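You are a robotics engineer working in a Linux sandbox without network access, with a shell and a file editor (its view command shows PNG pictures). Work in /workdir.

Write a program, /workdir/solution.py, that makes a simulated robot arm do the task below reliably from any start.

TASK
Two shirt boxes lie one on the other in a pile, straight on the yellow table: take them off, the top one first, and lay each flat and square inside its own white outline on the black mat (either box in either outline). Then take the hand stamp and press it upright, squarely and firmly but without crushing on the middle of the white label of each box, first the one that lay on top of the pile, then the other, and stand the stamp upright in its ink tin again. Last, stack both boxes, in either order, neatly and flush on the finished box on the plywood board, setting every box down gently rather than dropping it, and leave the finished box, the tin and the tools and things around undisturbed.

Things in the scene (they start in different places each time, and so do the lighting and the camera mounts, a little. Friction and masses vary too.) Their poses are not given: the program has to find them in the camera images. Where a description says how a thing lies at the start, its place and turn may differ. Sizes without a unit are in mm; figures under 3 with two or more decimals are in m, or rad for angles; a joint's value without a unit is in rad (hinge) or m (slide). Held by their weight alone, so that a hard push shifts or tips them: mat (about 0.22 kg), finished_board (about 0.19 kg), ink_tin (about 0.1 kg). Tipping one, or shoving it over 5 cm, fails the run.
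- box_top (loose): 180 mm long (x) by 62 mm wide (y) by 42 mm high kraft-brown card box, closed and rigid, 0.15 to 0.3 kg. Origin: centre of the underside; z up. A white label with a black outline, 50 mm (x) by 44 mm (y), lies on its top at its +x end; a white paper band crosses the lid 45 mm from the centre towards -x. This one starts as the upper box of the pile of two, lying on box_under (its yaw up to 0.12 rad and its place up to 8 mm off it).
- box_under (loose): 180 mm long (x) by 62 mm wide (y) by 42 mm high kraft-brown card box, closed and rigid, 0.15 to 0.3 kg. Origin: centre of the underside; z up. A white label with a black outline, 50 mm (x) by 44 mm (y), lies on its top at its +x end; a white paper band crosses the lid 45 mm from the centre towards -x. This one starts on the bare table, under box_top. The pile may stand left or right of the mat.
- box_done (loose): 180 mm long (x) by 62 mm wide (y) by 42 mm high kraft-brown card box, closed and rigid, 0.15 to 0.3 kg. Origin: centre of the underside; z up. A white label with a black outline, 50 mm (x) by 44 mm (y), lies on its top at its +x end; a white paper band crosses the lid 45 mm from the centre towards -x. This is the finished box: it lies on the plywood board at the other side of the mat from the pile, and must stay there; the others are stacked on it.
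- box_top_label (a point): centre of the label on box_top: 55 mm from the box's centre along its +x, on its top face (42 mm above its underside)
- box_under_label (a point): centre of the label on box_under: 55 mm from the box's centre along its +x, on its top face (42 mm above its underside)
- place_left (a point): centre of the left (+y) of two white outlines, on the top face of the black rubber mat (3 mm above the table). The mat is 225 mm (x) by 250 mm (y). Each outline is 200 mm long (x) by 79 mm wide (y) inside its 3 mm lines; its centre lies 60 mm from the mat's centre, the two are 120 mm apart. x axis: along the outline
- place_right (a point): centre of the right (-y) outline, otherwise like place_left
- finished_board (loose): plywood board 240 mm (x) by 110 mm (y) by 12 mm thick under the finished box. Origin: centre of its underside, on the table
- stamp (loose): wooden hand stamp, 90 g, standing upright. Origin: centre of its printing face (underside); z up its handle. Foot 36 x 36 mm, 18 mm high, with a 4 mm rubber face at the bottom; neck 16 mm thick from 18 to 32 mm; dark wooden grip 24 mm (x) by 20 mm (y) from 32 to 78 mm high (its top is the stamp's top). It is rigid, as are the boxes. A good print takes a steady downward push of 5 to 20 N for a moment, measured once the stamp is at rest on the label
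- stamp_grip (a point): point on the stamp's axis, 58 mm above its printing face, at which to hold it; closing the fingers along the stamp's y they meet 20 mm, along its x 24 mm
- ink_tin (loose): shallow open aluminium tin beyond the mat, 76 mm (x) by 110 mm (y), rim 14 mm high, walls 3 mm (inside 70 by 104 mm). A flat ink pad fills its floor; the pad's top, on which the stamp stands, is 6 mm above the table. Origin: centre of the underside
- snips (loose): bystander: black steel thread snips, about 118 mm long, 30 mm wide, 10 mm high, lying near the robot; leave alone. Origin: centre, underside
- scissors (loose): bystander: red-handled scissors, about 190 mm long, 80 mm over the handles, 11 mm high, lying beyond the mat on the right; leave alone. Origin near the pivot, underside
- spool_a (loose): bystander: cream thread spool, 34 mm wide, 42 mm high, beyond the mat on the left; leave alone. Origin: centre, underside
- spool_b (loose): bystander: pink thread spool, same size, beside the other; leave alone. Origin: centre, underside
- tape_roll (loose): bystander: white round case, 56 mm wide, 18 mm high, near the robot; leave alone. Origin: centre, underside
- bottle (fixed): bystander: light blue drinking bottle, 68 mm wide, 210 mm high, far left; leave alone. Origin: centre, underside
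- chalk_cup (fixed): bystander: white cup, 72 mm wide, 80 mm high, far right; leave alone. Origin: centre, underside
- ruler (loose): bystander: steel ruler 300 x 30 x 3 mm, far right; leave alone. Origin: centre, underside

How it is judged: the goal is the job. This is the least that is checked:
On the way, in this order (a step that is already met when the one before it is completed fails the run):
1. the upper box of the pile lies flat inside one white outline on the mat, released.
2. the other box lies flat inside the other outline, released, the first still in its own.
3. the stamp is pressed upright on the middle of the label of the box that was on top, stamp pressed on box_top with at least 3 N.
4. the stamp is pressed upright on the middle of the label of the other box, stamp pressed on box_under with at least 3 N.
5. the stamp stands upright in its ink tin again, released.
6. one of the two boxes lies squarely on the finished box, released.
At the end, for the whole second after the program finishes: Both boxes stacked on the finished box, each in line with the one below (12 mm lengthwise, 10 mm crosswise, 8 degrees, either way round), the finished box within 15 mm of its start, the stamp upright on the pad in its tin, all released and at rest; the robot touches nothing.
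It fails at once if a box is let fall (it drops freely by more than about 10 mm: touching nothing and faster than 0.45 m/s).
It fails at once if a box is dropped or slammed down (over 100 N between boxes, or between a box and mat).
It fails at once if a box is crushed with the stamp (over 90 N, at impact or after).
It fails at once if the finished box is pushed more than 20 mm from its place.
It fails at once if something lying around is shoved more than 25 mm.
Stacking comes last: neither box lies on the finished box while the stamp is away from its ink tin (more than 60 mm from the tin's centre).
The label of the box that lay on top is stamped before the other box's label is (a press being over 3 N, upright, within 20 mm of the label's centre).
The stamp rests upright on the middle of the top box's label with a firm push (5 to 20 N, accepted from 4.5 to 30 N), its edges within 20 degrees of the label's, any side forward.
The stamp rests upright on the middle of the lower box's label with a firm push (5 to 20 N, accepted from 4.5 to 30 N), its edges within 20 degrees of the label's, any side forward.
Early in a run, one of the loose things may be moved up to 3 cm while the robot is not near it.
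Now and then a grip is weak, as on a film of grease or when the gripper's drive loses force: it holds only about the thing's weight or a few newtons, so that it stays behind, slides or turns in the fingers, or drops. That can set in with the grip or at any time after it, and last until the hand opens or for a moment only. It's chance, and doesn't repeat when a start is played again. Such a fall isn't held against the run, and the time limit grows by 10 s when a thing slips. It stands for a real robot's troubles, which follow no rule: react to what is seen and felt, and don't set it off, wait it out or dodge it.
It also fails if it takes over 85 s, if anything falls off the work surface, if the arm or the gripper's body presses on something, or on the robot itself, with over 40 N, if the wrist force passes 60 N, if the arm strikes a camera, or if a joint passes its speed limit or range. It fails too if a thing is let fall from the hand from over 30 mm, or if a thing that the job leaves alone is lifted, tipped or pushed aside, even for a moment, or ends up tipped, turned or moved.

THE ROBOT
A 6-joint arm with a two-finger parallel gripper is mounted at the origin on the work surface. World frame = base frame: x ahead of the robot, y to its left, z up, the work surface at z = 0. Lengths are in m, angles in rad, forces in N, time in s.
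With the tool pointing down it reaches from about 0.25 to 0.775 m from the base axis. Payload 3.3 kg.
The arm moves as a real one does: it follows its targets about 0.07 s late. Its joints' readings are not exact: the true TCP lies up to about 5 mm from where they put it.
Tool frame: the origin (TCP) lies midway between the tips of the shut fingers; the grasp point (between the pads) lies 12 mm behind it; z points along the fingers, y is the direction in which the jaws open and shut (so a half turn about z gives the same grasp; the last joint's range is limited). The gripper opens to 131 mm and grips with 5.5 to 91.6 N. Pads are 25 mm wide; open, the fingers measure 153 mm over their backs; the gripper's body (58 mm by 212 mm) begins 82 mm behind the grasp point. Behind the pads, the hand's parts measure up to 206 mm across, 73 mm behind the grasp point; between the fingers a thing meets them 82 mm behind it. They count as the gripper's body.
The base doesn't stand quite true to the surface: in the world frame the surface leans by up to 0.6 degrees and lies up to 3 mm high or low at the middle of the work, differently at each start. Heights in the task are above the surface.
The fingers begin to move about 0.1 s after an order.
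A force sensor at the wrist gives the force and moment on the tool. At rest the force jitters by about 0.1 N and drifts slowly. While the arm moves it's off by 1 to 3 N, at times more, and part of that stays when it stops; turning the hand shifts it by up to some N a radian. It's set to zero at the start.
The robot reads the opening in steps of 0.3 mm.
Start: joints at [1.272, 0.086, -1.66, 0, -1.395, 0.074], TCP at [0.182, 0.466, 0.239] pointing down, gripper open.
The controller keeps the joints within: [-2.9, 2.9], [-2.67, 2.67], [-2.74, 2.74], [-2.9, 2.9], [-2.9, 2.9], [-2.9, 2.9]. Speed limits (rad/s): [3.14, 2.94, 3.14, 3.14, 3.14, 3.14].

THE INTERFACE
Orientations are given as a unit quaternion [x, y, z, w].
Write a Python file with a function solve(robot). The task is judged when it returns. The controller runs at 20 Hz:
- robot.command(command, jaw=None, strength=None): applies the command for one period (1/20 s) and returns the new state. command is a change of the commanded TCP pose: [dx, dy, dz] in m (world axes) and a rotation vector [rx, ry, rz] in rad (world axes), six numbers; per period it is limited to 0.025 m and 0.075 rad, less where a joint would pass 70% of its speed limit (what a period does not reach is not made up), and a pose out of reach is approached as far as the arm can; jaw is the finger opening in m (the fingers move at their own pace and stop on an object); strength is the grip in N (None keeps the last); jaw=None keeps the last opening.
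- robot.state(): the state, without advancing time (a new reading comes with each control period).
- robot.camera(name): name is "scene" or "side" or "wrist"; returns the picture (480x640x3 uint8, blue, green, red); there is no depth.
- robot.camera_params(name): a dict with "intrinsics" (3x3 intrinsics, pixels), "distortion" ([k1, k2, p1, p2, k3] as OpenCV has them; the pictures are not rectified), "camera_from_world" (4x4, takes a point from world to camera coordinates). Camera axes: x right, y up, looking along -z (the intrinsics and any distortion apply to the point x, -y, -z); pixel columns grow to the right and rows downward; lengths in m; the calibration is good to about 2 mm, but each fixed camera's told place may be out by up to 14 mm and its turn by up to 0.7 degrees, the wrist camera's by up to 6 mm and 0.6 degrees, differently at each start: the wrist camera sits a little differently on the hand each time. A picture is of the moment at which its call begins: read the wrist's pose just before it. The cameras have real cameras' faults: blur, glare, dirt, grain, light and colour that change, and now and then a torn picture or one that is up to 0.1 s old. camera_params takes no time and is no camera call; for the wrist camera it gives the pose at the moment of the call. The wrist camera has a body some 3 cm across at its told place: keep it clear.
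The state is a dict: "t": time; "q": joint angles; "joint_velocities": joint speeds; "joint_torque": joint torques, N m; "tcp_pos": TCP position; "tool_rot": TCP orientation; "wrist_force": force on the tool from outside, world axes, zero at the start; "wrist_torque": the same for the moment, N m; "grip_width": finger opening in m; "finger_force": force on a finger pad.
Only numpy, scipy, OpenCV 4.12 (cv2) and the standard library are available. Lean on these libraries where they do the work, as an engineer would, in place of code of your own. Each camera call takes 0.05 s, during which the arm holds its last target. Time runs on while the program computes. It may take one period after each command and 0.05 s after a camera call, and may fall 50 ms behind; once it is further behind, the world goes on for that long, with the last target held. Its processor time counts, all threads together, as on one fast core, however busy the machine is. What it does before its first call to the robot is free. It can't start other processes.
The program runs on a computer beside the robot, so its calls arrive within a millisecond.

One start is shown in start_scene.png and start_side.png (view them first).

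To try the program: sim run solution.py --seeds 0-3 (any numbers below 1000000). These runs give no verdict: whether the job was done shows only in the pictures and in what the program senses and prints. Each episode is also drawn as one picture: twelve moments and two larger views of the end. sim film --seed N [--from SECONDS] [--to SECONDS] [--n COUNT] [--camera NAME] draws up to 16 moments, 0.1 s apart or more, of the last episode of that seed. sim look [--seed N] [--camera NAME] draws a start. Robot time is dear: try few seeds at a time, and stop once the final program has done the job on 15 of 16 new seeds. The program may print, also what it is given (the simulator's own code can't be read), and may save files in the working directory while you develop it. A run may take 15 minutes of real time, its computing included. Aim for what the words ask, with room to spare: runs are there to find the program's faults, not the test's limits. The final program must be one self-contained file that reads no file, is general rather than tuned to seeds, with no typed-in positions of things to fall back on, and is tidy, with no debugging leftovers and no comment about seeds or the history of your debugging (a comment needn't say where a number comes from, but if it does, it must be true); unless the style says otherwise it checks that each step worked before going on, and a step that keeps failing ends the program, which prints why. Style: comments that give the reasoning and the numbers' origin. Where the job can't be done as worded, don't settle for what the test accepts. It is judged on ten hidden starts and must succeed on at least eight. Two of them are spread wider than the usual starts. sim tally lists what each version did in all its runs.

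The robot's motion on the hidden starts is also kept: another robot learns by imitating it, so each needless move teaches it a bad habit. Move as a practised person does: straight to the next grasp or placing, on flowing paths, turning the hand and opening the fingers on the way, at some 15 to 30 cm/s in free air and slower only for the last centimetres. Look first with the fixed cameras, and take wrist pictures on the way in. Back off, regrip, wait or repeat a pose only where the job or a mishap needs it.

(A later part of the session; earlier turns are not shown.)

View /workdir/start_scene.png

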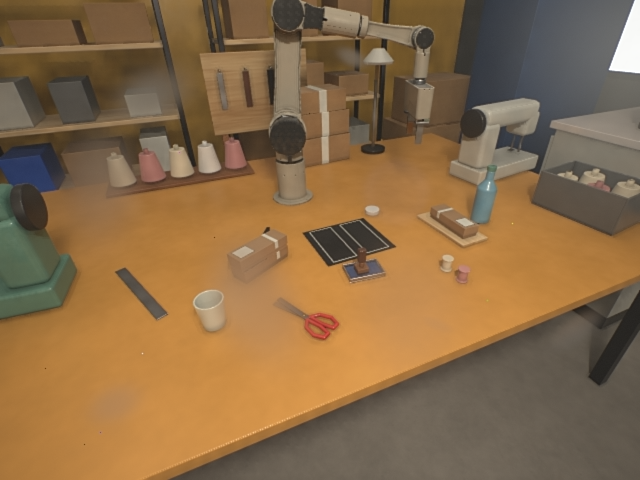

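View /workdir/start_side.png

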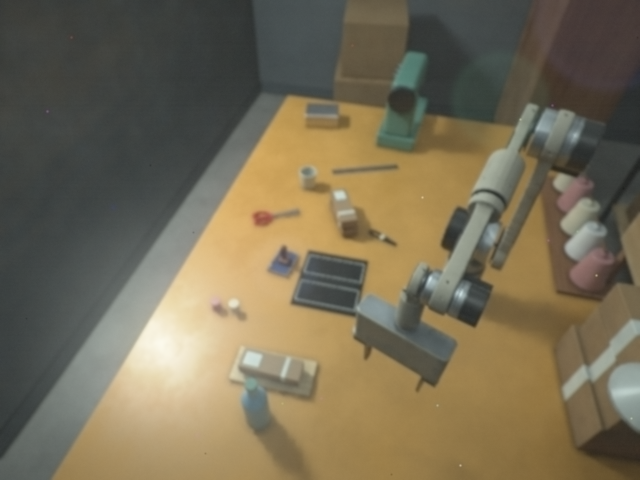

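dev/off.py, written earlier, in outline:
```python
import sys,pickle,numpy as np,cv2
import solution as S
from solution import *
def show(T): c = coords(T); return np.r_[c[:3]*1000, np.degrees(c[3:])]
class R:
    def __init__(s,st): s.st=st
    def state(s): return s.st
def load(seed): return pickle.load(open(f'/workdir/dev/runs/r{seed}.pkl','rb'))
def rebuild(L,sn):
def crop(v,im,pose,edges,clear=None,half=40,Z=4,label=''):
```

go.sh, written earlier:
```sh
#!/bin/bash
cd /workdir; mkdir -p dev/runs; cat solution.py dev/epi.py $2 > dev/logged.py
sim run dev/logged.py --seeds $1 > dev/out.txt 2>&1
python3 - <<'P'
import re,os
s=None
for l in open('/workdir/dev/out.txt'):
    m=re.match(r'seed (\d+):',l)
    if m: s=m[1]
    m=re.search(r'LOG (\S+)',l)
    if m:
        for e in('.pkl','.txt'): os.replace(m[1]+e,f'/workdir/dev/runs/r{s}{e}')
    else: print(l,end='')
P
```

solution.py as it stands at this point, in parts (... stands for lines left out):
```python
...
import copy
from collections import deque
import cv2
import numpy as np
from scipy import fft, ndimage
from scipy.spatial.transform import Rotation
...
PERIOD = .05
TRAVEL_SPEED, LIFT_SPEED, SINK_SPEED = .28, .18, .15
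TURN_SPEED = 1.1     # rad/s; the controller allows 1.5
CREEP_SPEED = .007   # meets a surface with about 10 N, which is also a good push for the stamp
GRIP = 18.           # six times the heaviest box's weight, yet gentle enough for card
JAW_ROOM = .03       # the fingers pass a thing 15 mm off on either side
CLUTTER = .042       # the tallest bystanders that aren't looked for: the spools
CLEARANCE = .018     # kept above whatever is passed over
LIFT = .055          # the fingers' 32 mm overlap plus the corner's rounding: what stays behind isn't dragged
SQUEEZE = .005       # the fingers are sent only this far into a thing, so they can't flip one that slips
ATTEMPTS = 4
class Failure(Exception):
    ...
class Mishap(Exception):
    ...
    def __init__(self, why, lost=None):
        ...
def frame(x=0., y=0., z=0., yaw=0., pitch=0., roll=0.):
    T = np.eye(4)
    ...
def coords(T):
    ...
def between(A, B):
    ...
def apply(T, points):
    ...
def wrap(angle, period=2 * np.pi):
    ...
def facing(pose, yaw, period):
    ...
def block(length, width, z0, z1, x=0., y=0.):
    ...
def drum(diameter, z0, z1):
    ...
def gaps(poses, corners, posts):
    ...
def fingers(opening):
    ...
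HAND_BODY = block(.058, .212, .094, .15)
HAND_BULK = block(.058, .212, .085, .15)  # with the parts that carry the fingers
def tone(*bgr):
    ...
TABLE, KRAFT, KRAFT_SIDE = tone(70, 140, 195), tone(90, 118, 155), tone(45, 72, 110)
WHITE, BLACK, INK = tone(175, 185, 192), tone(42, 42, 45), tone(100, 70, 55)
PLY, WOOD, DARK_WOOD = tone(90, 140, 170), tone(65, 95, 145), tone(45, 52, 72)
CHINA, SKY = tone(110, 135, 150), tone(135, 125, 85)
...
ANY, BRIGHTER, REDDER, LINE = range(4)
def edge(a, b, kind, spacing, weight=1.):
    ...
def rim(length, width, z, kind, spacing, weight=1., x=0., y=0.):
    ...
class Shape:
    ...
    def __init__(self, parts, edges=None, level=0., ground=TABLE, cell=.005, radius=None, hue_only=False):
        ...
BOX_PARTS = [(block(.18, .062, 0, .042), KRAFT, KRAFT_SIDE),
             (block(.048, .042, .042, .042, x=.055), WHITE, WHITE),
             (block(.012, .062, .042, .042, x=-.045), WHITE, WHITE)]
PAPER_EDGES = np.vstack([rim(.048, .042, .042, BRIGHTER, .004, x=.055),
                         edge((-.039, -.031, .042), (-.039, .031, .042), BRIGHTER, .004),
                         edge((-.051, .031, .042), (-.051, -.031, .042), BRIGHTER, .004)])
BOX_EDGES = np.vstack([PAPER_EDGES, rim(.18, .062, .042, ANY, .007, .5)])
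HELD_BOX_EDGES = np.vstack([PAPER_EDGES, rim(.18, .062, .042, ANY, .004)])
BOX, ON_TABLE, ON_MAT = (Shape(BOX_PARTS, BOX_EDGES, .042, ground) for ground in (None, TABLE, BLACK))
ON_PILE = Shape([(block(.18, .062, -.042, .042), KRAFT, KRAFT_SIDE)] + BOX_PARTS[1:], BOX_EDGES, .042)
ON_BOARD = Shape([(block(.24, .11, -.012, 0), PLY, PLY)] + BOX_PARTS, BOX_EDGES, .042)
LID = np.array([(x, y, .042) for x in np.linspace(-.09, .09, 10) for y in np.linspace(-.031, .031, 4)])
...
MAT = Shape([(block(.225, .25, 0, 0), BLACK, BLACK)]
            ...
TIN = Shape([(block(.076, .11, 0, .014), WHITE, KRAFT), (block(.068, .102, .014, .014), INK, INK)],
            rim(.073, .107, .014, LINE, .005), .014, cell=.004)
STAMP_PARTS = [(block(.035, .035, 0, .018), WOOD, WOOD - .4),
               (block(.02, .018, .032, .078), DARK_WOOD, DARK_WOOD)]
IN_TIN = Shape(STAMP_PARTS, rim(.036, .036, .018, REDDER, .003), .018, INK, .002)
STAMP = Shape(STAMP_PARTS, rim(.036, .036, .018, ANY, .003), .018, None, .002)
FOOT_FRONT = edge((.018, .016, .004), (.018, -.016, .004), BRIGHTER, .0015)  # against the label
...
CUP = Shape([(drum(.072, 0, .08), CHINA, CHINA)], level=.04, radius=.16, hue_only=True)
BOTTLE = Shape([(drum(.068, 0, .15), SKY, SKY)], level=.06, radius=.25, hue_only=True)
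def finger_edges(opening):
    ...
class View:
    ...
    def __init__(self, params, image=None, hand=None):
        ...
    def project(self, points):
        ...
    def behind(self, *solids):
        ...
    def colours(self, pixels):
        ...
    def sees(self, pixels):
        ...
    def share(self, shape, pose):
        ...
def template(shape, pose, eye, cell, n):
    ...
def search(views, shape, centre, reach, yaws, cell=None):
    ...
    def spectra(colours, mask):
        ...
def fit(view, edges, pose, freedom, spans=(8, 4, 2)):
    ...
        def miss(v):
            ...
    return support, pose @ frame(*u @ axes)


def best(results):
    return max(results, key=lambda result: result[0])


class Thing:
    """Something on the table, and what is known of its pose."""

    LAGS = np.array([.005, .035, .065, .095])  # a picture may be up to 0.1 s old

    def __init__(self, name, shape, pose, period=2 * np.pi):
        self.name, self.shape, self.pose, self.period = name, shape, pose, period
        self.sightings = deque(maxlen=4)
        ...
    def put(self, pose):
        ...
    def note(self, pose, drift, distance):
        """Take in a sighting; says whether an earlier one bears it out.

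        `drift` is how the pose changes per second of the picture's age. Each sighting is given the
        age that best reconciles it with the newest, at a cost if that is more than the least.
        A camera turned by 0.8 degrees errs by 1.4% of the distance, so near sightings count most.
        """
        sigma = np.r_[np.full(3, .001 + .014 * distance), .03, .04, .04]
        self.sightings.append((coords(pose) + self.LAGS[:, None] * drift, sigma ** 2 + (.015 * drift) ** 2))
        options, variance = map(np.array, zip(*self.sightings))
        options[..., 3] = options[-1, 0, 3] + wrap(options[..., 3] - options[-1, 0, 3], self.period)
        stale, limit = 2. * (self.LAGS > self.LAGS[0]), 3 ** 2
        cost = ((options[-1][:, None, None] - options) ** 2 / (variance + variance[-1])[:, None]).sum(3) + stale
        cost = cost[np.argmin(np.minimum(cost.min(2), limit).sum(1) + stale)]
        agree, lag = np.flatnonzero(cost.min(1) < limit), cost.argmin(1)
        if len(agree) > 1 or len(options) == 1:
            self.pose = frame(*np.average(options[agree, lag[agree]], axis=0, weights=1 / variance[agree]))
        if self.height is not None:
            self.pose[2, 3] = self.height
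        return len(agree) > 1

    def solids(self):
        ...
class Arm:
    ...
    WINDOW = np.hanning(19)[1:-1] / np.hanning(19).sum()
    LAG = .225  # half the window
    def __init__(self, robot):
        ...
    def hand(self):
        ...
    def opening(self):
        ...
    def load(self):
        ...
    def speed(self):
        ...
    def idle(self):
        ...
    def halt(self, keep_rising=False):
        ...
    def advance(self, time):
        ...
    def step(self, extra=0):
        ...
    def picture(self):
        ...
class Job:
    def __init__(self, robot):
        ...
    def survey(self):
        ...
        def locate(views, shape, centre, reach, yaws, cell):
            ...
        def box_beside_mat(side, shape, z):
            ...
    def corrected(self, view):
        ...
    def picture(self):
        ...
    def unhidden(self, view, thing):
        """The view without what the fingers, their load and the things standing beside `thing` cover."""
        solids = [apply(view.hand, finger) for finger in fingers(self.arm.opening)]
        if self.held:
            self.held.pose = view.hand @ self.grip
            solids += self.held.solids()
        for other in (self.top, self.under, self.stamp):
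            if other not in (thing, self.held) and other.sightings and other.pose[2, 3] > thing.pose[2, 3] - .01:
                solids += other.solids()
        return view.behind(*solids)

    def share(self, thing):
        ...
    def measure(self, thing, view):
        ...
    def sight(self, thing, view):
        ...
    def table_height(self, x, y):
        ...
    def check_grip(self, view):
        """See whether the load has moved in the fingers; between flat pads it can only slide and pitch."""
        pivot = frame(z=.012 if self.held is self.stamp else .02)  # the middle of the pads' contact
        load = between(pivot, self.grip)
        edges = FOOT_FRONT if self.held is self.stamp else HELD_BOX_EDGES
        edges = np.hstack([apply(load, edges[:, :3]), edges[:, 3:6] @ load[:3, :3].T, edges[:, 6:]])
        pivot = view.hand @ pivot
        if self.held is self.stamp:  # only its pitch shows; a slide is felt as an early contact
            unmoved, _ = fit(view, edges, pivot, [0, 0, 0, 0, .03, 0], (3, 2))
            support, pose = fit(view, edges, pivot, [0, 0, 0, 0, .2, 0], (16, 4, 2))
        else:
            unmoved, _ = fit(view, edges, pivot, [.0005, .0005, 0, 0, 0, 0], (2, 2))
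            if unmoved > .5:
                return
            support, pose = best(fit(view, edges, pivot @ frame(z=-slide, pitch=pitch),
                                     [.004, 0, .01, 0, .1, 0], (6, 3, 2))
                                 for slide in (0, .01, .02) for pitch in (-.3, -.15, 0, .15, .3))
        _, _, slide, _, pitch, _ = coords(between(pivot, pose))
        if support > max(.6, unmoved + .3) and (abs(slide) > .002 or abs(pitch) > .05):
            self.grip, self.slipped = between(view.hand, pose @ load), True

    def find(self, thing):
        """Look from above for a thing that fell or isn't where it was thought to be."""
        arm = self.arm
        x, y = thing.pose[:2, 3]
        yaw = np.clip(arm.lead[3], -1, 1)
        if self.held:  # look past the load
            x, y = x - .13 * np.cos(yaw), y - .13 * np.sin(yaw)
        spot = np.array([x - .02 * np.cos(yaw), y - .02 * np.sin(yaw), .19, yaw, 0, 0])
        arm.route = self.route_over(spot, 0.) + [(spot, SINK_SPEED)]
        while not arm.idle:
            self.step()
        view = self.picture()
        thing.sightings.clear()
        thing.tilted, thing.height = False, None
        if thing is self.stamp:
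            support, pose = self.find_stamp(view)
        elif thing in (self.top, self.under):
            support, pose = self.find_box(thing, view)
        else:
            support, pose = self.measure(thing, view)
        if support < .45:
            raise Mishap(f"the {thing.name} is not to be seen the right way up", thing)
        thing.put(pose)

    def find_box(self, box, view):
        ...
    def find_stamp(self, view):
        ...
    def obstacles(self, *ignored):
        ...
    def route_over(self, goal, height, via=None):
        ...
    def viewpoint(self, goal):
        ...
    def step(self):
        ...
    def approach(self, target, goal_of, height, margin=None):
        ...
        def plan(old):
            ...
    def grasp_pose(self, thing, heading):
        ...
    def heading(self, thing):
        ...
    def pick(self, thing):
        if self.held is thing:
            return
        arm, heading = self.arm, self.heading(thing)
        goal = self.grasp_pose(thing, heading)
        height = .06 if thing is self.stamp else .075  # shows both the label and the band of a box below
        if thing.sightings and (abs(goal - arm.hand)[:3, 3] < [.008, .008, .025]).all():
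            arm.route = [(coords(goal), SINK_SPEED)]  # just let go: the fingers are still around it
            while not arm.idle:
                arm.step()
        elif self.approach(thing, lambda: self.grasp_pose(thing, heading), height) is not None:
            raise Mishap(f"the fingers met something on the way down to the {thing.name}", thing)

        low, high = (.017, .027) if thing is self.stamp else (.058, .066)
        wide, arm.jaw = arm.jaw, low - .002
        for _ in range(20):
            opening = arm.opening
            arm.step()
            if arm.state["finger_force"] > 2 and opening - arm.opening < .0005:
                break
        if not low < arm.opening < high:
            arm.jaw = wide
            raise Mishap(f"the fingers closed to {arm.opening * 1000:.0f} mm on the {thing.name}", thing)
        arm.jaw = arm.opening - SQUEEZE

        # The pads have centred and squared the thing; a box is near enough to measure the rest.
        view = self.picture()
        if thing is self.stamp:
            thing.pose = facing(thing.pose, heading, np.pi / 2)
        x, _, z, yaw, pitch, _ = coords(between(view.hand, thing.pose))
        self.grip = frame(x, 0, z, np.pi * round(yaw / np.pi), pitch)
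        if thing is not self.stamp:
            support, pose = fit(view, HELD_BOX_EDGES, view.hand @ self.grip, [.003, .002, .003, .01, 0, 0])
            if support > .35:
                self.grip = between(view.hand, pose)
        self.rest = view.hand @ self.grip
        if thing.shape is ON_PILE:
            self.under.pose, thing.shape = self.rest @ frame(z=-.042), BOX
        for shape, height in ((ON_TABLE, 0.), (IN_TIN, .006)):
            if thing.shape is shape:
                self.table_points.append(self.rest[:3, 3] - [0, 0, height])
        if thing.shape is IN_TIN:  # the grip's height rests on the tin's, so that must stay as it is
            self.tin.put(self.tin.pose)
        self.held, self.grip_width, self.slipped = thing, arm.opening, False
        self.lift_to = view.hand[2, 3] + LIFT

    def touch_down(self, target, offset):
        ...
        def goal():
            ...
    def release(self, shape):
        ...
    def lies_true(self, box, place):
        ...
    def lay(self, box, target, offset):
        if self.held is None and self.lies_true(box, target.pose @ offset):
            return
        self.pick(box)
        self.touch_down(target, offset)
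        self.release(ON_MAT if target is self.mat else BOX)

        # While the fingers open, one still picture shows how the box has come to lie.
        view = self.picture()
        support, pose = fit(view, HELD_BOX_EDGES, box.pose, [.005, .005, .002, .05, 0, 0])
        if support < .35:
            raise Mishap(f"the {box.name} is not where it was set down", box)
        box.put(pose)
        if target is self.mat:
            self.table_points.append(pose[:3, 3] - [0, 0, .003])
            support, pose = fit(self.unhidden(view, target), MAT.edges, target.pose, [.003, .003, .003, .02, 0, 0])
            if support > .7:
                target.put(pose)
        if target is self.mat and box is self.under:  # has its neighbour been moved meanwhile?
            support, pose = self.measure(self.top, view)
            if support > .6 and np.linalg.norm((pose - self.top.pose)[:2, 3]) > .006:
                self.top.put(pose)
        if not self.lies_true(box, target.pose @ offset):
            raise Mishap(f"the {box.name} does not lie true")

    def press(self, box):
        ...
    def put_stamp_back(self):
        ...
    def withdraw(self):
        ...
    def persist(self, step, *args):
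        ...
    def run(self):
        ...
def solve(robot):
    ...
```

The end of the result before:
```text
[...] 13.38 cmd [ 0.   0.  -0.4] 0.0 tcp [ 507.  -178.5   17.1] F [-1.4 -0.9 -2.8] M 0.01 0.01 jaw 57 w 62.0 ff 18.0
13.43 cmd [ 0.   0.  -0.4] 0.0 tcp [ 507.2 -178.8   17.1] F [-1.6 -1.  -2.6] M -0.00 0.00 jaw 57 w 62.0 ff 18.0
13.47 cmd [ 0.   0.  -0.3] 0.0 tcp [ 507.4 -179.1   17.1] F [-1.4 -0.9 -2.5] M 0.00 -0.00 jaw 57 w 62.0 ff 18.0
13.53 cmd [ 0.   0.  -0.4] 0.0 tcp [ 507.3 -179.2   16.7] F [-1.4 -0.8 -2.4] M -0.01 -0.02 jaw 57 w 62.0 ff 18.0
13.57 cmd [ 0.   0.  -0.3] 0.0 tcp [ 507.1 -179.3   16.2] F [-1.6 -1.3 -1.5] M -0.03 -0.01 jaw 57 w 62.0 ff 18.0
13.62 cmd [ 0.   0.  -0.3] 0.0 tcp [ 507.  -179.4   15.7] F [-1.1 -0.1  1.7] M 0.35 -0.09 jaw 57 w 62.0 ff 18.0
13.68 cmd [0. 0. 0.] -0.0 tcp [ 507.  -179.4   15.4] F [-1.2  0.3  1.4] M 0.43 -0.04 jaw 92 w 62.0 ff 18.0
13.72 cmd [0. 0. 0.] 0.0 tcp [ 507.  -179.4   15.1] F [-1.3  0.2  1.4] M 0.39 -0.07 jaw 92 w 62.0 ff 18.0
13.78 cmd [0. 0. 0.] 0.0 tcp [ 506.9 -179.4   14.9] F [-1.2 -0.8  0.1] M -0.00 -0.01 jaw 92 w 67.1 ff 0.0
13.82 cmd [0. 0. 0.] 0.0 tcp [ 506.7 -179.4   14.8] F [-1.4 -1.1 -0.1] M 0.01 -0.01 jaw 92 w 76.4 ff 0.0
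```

```bash
cd /workdir/dev && cat > t10.py <<'E'
from off import *
import re
ims=[]
def rad(c): return frame(*c[:3]/1000,*np.radians(c[3:]))
for seed in map(int,sys.argv[1:]):
    L=load(seed); pic=None
    for e in L['ev']:
        m=re.search(r'PIC (\d+)',e)
        if m: pic=int(m[1])
        if 'CLOSED' in e and 'box' in e:
            a=[np.array(x.split(),float) for x in re.findall(r'\[([^\]]*)\]',e)]
            n,st,p,im=L['pics'][pic]; j=Job(R(st)); j.mount=L['snap'][0]['mount']
            v=j.corrected(View(p,im,j.arm.hand)); x=a[1]; g=frame(x[0]/1000,0,x[2]/1000,np.pi*round(x[3]/180))
            out=[]
            for spans,fz,dxs in (((8,4,2),.003,[0]),((3,2,2),.003,[-.003,0,.003]),((3,2,2),0,[-.003,0,.003])):
                sup,pose=best(fit(v,HELD_BOX_EDGES,v.hand@frame(dx)@g,[.003,.002,fz,.01,0,0],spans) for dx in dxs)
                out.append('%.2f %s'%(sup,show(between(v.hand,pose))[:3]))
                if len(out)==2: ims.append(crop(v,im,pose@frame(.04*np.cos(np.radians(x[3])),0,.02)@np.eye(4),np.c_[apply(frame(-.04*np.cos(np.radians(x[3])),0,-.02),HELD_BOX_EDGES[:,:3]),HELD_BOX_EDGES[:,3:]],half=110,Z=2,label=f'{seed}/{pic} {sup:.2f}'))
            print(seed,pic,'exp',x[:4],*out,sep=' | ')
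sheet(ims,4)
E
python3 t10.py 2 4 5 6
```

View /workdir/dev/a.png

```text
2 | 6 | exp | [  0.4  -0.3 -10.9   0. ] | 0.93 [ 1.1  0.7 -9.6] | 0.94 [ 1.1  0.7 -9.6] | 0.97 [  1.1   0.8 -10.9]
2 | 14 | exp | [  0.1  -0.3 -10.8  -0. ] | 0.56 [ 0.9  0.7 -9.3] | 0.56 [ 0.9  0.7 -9.3] | 0.56 [  0.9   0.7 -10.8]
2 | 32 | exp | [ -0.6  -0.2 -11.8   0. ] | 0.66 [ -0.1   0.7 -11.2] | 0.96 [ -0.    0.6 -12.2] | 0.85 [ -0.1   0.5 -11.8]
2 | 40 | exp | [ -0.   -0.3 -11.2  -0. ] | 0.65 [  0.8   0.6 -11. ] | 0.66 [  0.8   0.5 -11.2] | 0.66 [  0.8   0.5 -11.2]
4 | 6 | exp | [ -0.2  -0.2 -11.3 180. ] | 0.83 [  0.1   0.8 -10.5] | 0.83 [  0.1   0.8 -10.5] | 0.90 [  0.    0.9 -11.3]
4 | 14 | exp | [ -0.   -0.5 -10.5 180. ] | 0.76 [  0.3   0.9 -11. ] | 0.79 [  0.2   0.9 -11.1] | 0.71 [  0.3   0.7 -10.5]
4 | 31 | exp | [ -0.2  -0.8 -11.4 180. ] | 0.50 [-1.2 -0.9 -5.5] | 0.88 [ -2.3   0.8 -12. ] | 0.93 [ -2.3   0.8 -11.4]
4 | 39 | exp | [  -0.1    0.6  -11.6 -180. ] | 0.88 [  0.5   0.8 -11.7] | 0.88 [  0.5   0.8 -11.7] | 0.88 [  0.5   0.8 -11.6]
5 | 6 | exp | [  -0.     0.3  -10.9 -179.9] | 0.81 [  0.8   0.3 -11.8] | 0.81 [  0.8   0.4 -11.8] | 0.83 [  0.8   0.4 -10.9]
5 | 15 | exp | [   0.1   -0.1  -10.8 -180. ] | 0.53 [  0.2   0.2 -11.4] | 0.53 [  0.2   0.2 -11.4] | 0.60 [  0.3   0.2 -10.8]
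5 | 33 | exp | [  -0.1    0.4  -11.1 -179.9] | 0.97 [ -0.   -0.  -11.8] | 0.97 [ -0.   -0.  -11.8] | 0.97 [ -0.    0.  -11.1]
5 | 42 | exp | [  -0.1   -0.   -11.2 -180. ] | 0.80 [-0.1  0.3 -9.6] | 0.77 [ 0.5  0.4 -6.7] | 0.60 [ -0.1  -0.2 -11.2]
6 | 6 | exp | [ -0.2   0.5 -10.7   0.1] | 0.96 [  1.    0.5 -12. ] | 0.97 [  1.    0.5 -12. ] | 0.87 [  1.    0.5 -10.7]
6 | 14 | exp | [  0.5  -0.4 -10.6   0. ] | 0.75 [  2.2   0.6 -12.7] | 0.75 [  2.2   0.6 -12.6] | 0.65 [  2.2   0.8 -10.6]
6 | 30 | exp | [ -0.8  -0.6 -12.2  -0. ] | 0.99 [ -0.6   0.6 -12.6] | 0.99 [ -0.6   0.6 -12.6] | 0.97 [ -0.6   0.6 -12.2]
6 | 39 | exp | [ -0.2  -0.9 -11.8  -0.1] | 0.97 [  0.8   0.5 -12.2] | 0.97 [  0.8   0.5 -12.2] | 0.97 [  0.8   0.5 -11.8]
```

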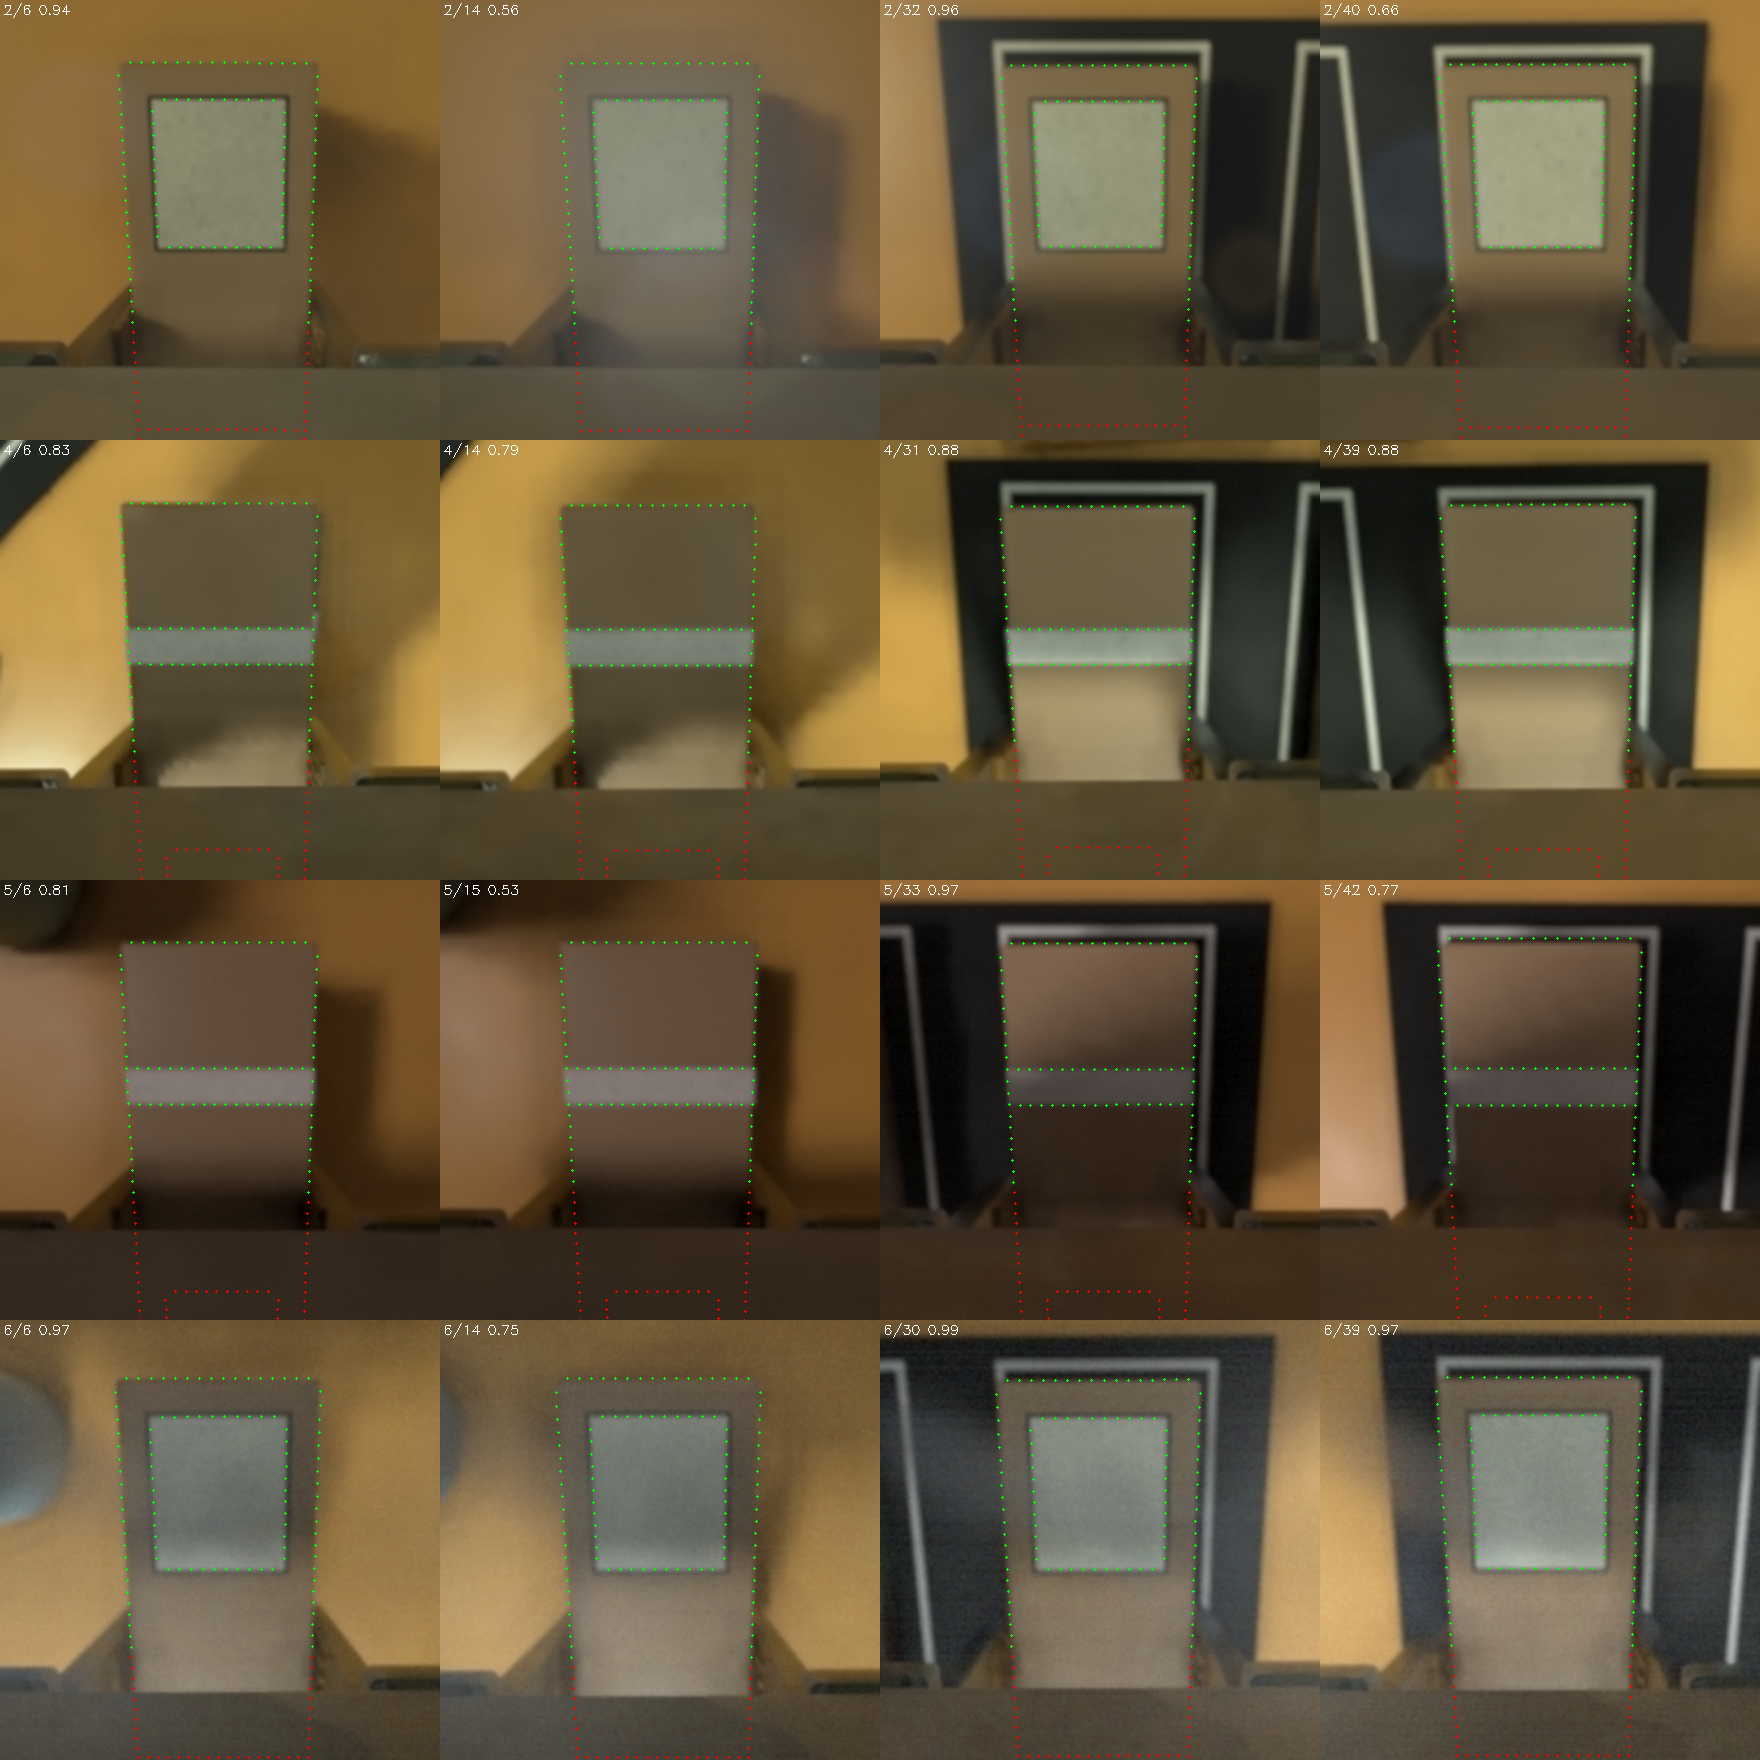

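```bash
cd /workdir && python3 - <<'E'
s=open('solution.py').read()
def rep(a,b,n=1):
    global s
    assert s.count(a)==n,(s.count(a),a)
    s=s.replace(a,b)
rep('''class Thing:
''','''def fit_close(view, pose, height_known):
    """Support and pose of a box between the fingers, which is within a few mm of `pose`.

    The mat's lines run close beside it and can fake another height, so a known one isn't given up lightly.
    """
    level = best(fit(view, HELD_BOX_EDGES, pose @ frame(x), [.003, .003, 0, .03, 0, 0], (3, 2, 2))
                 for x in (-.003, 0, .003))
    free = best(fit(view, HELD_BOX_EDGES, start, [.003, .003, .003, .03, 0, 0], spans)
                for start, spans in ((level[1], (3, 2)), (pose, (8, 4, 2))))
    return free if free[0] > level[0] + (.25 if height_known else -.1) else level


class Thing:
''')
rep("fit(view, HELD_BOX_EDGES, view.hand @ self.grip, [.003, .002, .003, .01, 0, 0])","fit_close(view, view.hand @ self.grip, thing.height is not None)")
rep("fit(view, HELD_BOX_EDGES, box.pose, [.005, .005, .002, .05, 0, 0])","fit_close(view, box.pose, True)")
rep('''        A camera turned by 0.8 degrees errs by 1.4% of the distance, so near sightings count most.
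        """
        sigma = np.r_[np.full(3, .001 + .014 * distance), .03, .04, .04]''','''        A camera turned by 0.8 degrees errs by 1.4% of the distance, so near sightings count most;
        height shows only as size and errs about twice as much.
        """
        sigma = np.r_[np.array([1, 1, 2]) * (.001 + .014 * distance), .03, .04, .04]''')
rep('''            support, pose = best(fit(view, edges, pivot @ frame(z=-slide, pitch=pitch),
                                     [.004, 0, .01, 0, .1, 0], (6, 3, 2))
                                 for slide in (0, .01, .02) for pitch in (-.3, -.15, 0, .15, .3))
''','''            support, pose = 0., pivot
            for pitch in (0, -.15, .15, -.3, .3):
                if support < .75:
                    support, pose = best([(support, pose)] + [
                        fit(view, edges, pivot @ frame(z=-slide, pitch=pitch), [.004, 0, .01, 0, .1, 0], (6, 3, 2))
                        for slide in (0, .01, .02)])
''')
rep('''        if self.held:
            parts.append(apply(self.grip, self.held.shape.parts[0][0]))
''','''        if self.held:  # a slide of the stamp doesn't show in pictures, so it is given 12 mm more
            parts.append(apply(self.grip, self.held.shape.parts[0][0]) - [0, 0, .012 * (self.held is self.stamp)])
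''')
open('solution.py','w').write(s)
E
cat > dev/drop.py <<'E'

# ======== injected drops (dev only)
_rng = np.random.default_rng(time.time_ns() % 2**32)
_D = dict(at=None, until=0, seen=set(), n=0)
_pick2 = Job.pick
def _pick3(s, t):
    was = s.held
    _pick2(s, t)
    key = (t.name, s.stamp.height is not None or len(s.stamp.sightings) > 0)
    if was is None and t is not s.stamp and key not in _D['seen']:
        _D['seen'].add(key); _D['at'] = s.arm.state['t'] + _rng.uniform(.45, 2.3 if key[1] else 1.7)
Job.pick = _pick3
_cmd = _Rob.command
def _cmd2(s, c, jaw=None, strength=None):
    t = s.r.state()['t']
    if _D['at'] and t > _D['at']:
        _D['at'], _D['until'] = None, t + .2
        _log('FOUND-INJECT', s.r.state()['tcp_pos'] * 1000)
    if t < _D['until']: jaw = max(jaw, .0635)
    return _cmd(s, c, jaw, strength)
_Rob.command = _cmd2
E
dev/go.sh 7-10 dev/drop.py 2>&1 | cut -c1-200
```

```text
seed 7: ran (48.38 s, 1.02 s of it while the program computed)
  peaks (forces smoothed over 0.04 s; joint_speed as a share of its limit): {'wrist_N': 15.04, 'joint_speed': 0.3}
  printed:
    6.5 s: the top box fell from the fingers
    16.3 s: the lower box fell from the fingers
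    35.5 s: the top box fell from the fingers
    5.95 FOUND-INJECT [ 447.7 -240.8   98. ]
    7.95 FOUND top box [ 421.6 -214.6    1.3  -23.8    0.     0. ]
    12.25 TOUCH top box on mat 2.96 rel [ 0.   0.3 -0.4]
    12.50 LAID top box sup 1.00 [-1.8  1.4  1.3  0.8]
    15.90 FOUND-INJECT [ 463.5 -372.8   64.2]
    17.65 FOUND lower box [ 452.  -327.3   -1.   -46.1    0.     0. ]
    21.90 TOUCH lower box on mat 8.47 rel [ 0.1 -0.1 -0.7]
    22.15 LAID lower box sup 0.82 [ 0.4 -0.1 -1.6  0. ]
    22.15 LAID top box sup 0.82 [-0.9  1.2  0.5  0.8]
    26.80 TOUCH stamp on top box 8.34 rel [ 0.2  0.3 -1.2]
    27.40 PRESSED top box 8.89
    29.25 TOUCH stamp on lower box 3.05 rel [ 0.2  0.2 -0.1]
    29.85 PRESSED lower box 9.34
    32.00 TOUCH stamp on ink tin 6.98 rel [ 0.2  0.3 -0.2]
    35.00 FOUND-INJECT [436.7  11.9  70.7]
    36.67 FOUND top box [462.6  99.3   4.   26.1   0.    0. ]
    40.52 TOUCH top box on finished box 8.22 rel [ 0.4  0.4 -0.3] plane err 0.15
    40.77 LAID top box sup 0.91 [-0.   0.  -0.3 -0.4]
    45.92 FOUND-INJECT [539.6 250.5 117.9]
    46.17 TOUCH lower box on top box 2.66 rel [ 1.2 -0.2  5. ]
    46.42 LAID lower box sup 0.88 [-0.5  0.2 -0.8 -0.4]
seed 8: ran (19.92 s, 1.07 s of it while the program computed)
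  peaks (forces smoothed over 0.04 s; joint_speed as a share of its limit): {'wrist_N': 55.38, 'joint_speed': 0.49}
  printed:
    3.9 s: the top box stayed behind
    14.2 s: the lower box fell from the fingers
    16.8 s: the fingers met something on the way down to the lower box
    18.0 s: the lower box is not to be seen the right way up
    18.4 s: the lower box is not to be seen the right way up
    Stopped: 4 tries at one step failed; last, the lower box is not to be seen the right way up
    5.01 FOUND-INJECT [355.4 299.1  56.6]
    9.16 TOUCH top box on mat 9.22 rel [ 0.2  0.2 -1.8]
    9.41 LAID top box sup 1.00 [-1.3  1.3 -0.9 -0.3]
    13.61 FOUND-INJECT [383.9 246.4  72.8]
    15.60 FOUND lower box [396.3 158.7   1.9 -35.1   0.    0. ]
seed 9: ran (32.91 s, 1.06 s of it while the program computed)
  peaks (forces smoothed over 0.04 s; joint_speed as a share of its limit): {'wrist_N': 34.0, 'joint_speed': 0.56}
  printed:
    3.8 s: the top box stayed behind
    14.1 s: the lower box is not where it was set down
    28.9 s: the stamp gave way in the fingers on the lower box
    30.3 s: the fingers closed to 15 mm on the stamp
    31.3 s: the stamp is not to be seen the right way up
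    31.5 s: the stamp is not to be seen the right way up
    Stopped: 4 tries at one step failed; last, the stamp is not to be seen the right way up
    4.38 FOUND-INJECT [524.5 335.9 126.5]
    8.78 TOUCH top box on mat 6.10 rel [ 0.1  0.2 -2.7]
    9.03 LAID top box sup 1.00 [-0.2  0.8 -1.  -0.1]
    13.57 FOUND-INJECT [532.4  68.7  57.8]
    13.93 TOUCH lower box on mat 36.75 rel [-0.4 -2.   4.9]
    15.63 FOUND lower box [ 442.9   65.5    1.9 -178.3    0.     0. ]
    18.33   grip sup 0.59 SLIPPED [  -5.7    0.    -6.6 -179.8  -14.    -0. ]
    19.43 TOUCH lower box on mat 5.16 rel [1.1 0.4 0.6]
    19.68 LAID lower box sup 0.77 [  1.2   1.7   1.3 179.8]
    19.68 LAID top box sup 0.77 [-0.6  0.5 -0.3  0.1]
    24.98 TOUCH stamp on top box 3.17 rel [ 0.2 -0.3  0.1]
    25.58 PRESSED top box 9.23
    28.73 TOUCH stamp on lower box None rel [-0.1 -0.2 -7.6]
seed 10: stopped at 6.92 s: the force at the wrist passed 60 N (6.92 s, 0.33 s of it while the program computed)
  peaks (forces smoothed over 0.04 s; joint_speed as a share of its limit): {'wrist_N': 80.43, 'joint_speed': 0.23}
  printed:
    6.8 s: the top box fell from the fingers
    6.38 FOUND-INJECT [479.3  19.6  98.4]
seed 7 drawn, picture: /workdir/pics/film_36_7.png
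seed 8 drawn, picture: /workdir/pics/film_36_8.png
seed 9 drawn, picture: /workdir/pics/film_36_9.png
seed 10 drawn, picture: /workdir/pics/film_36_10.png
4 run
```

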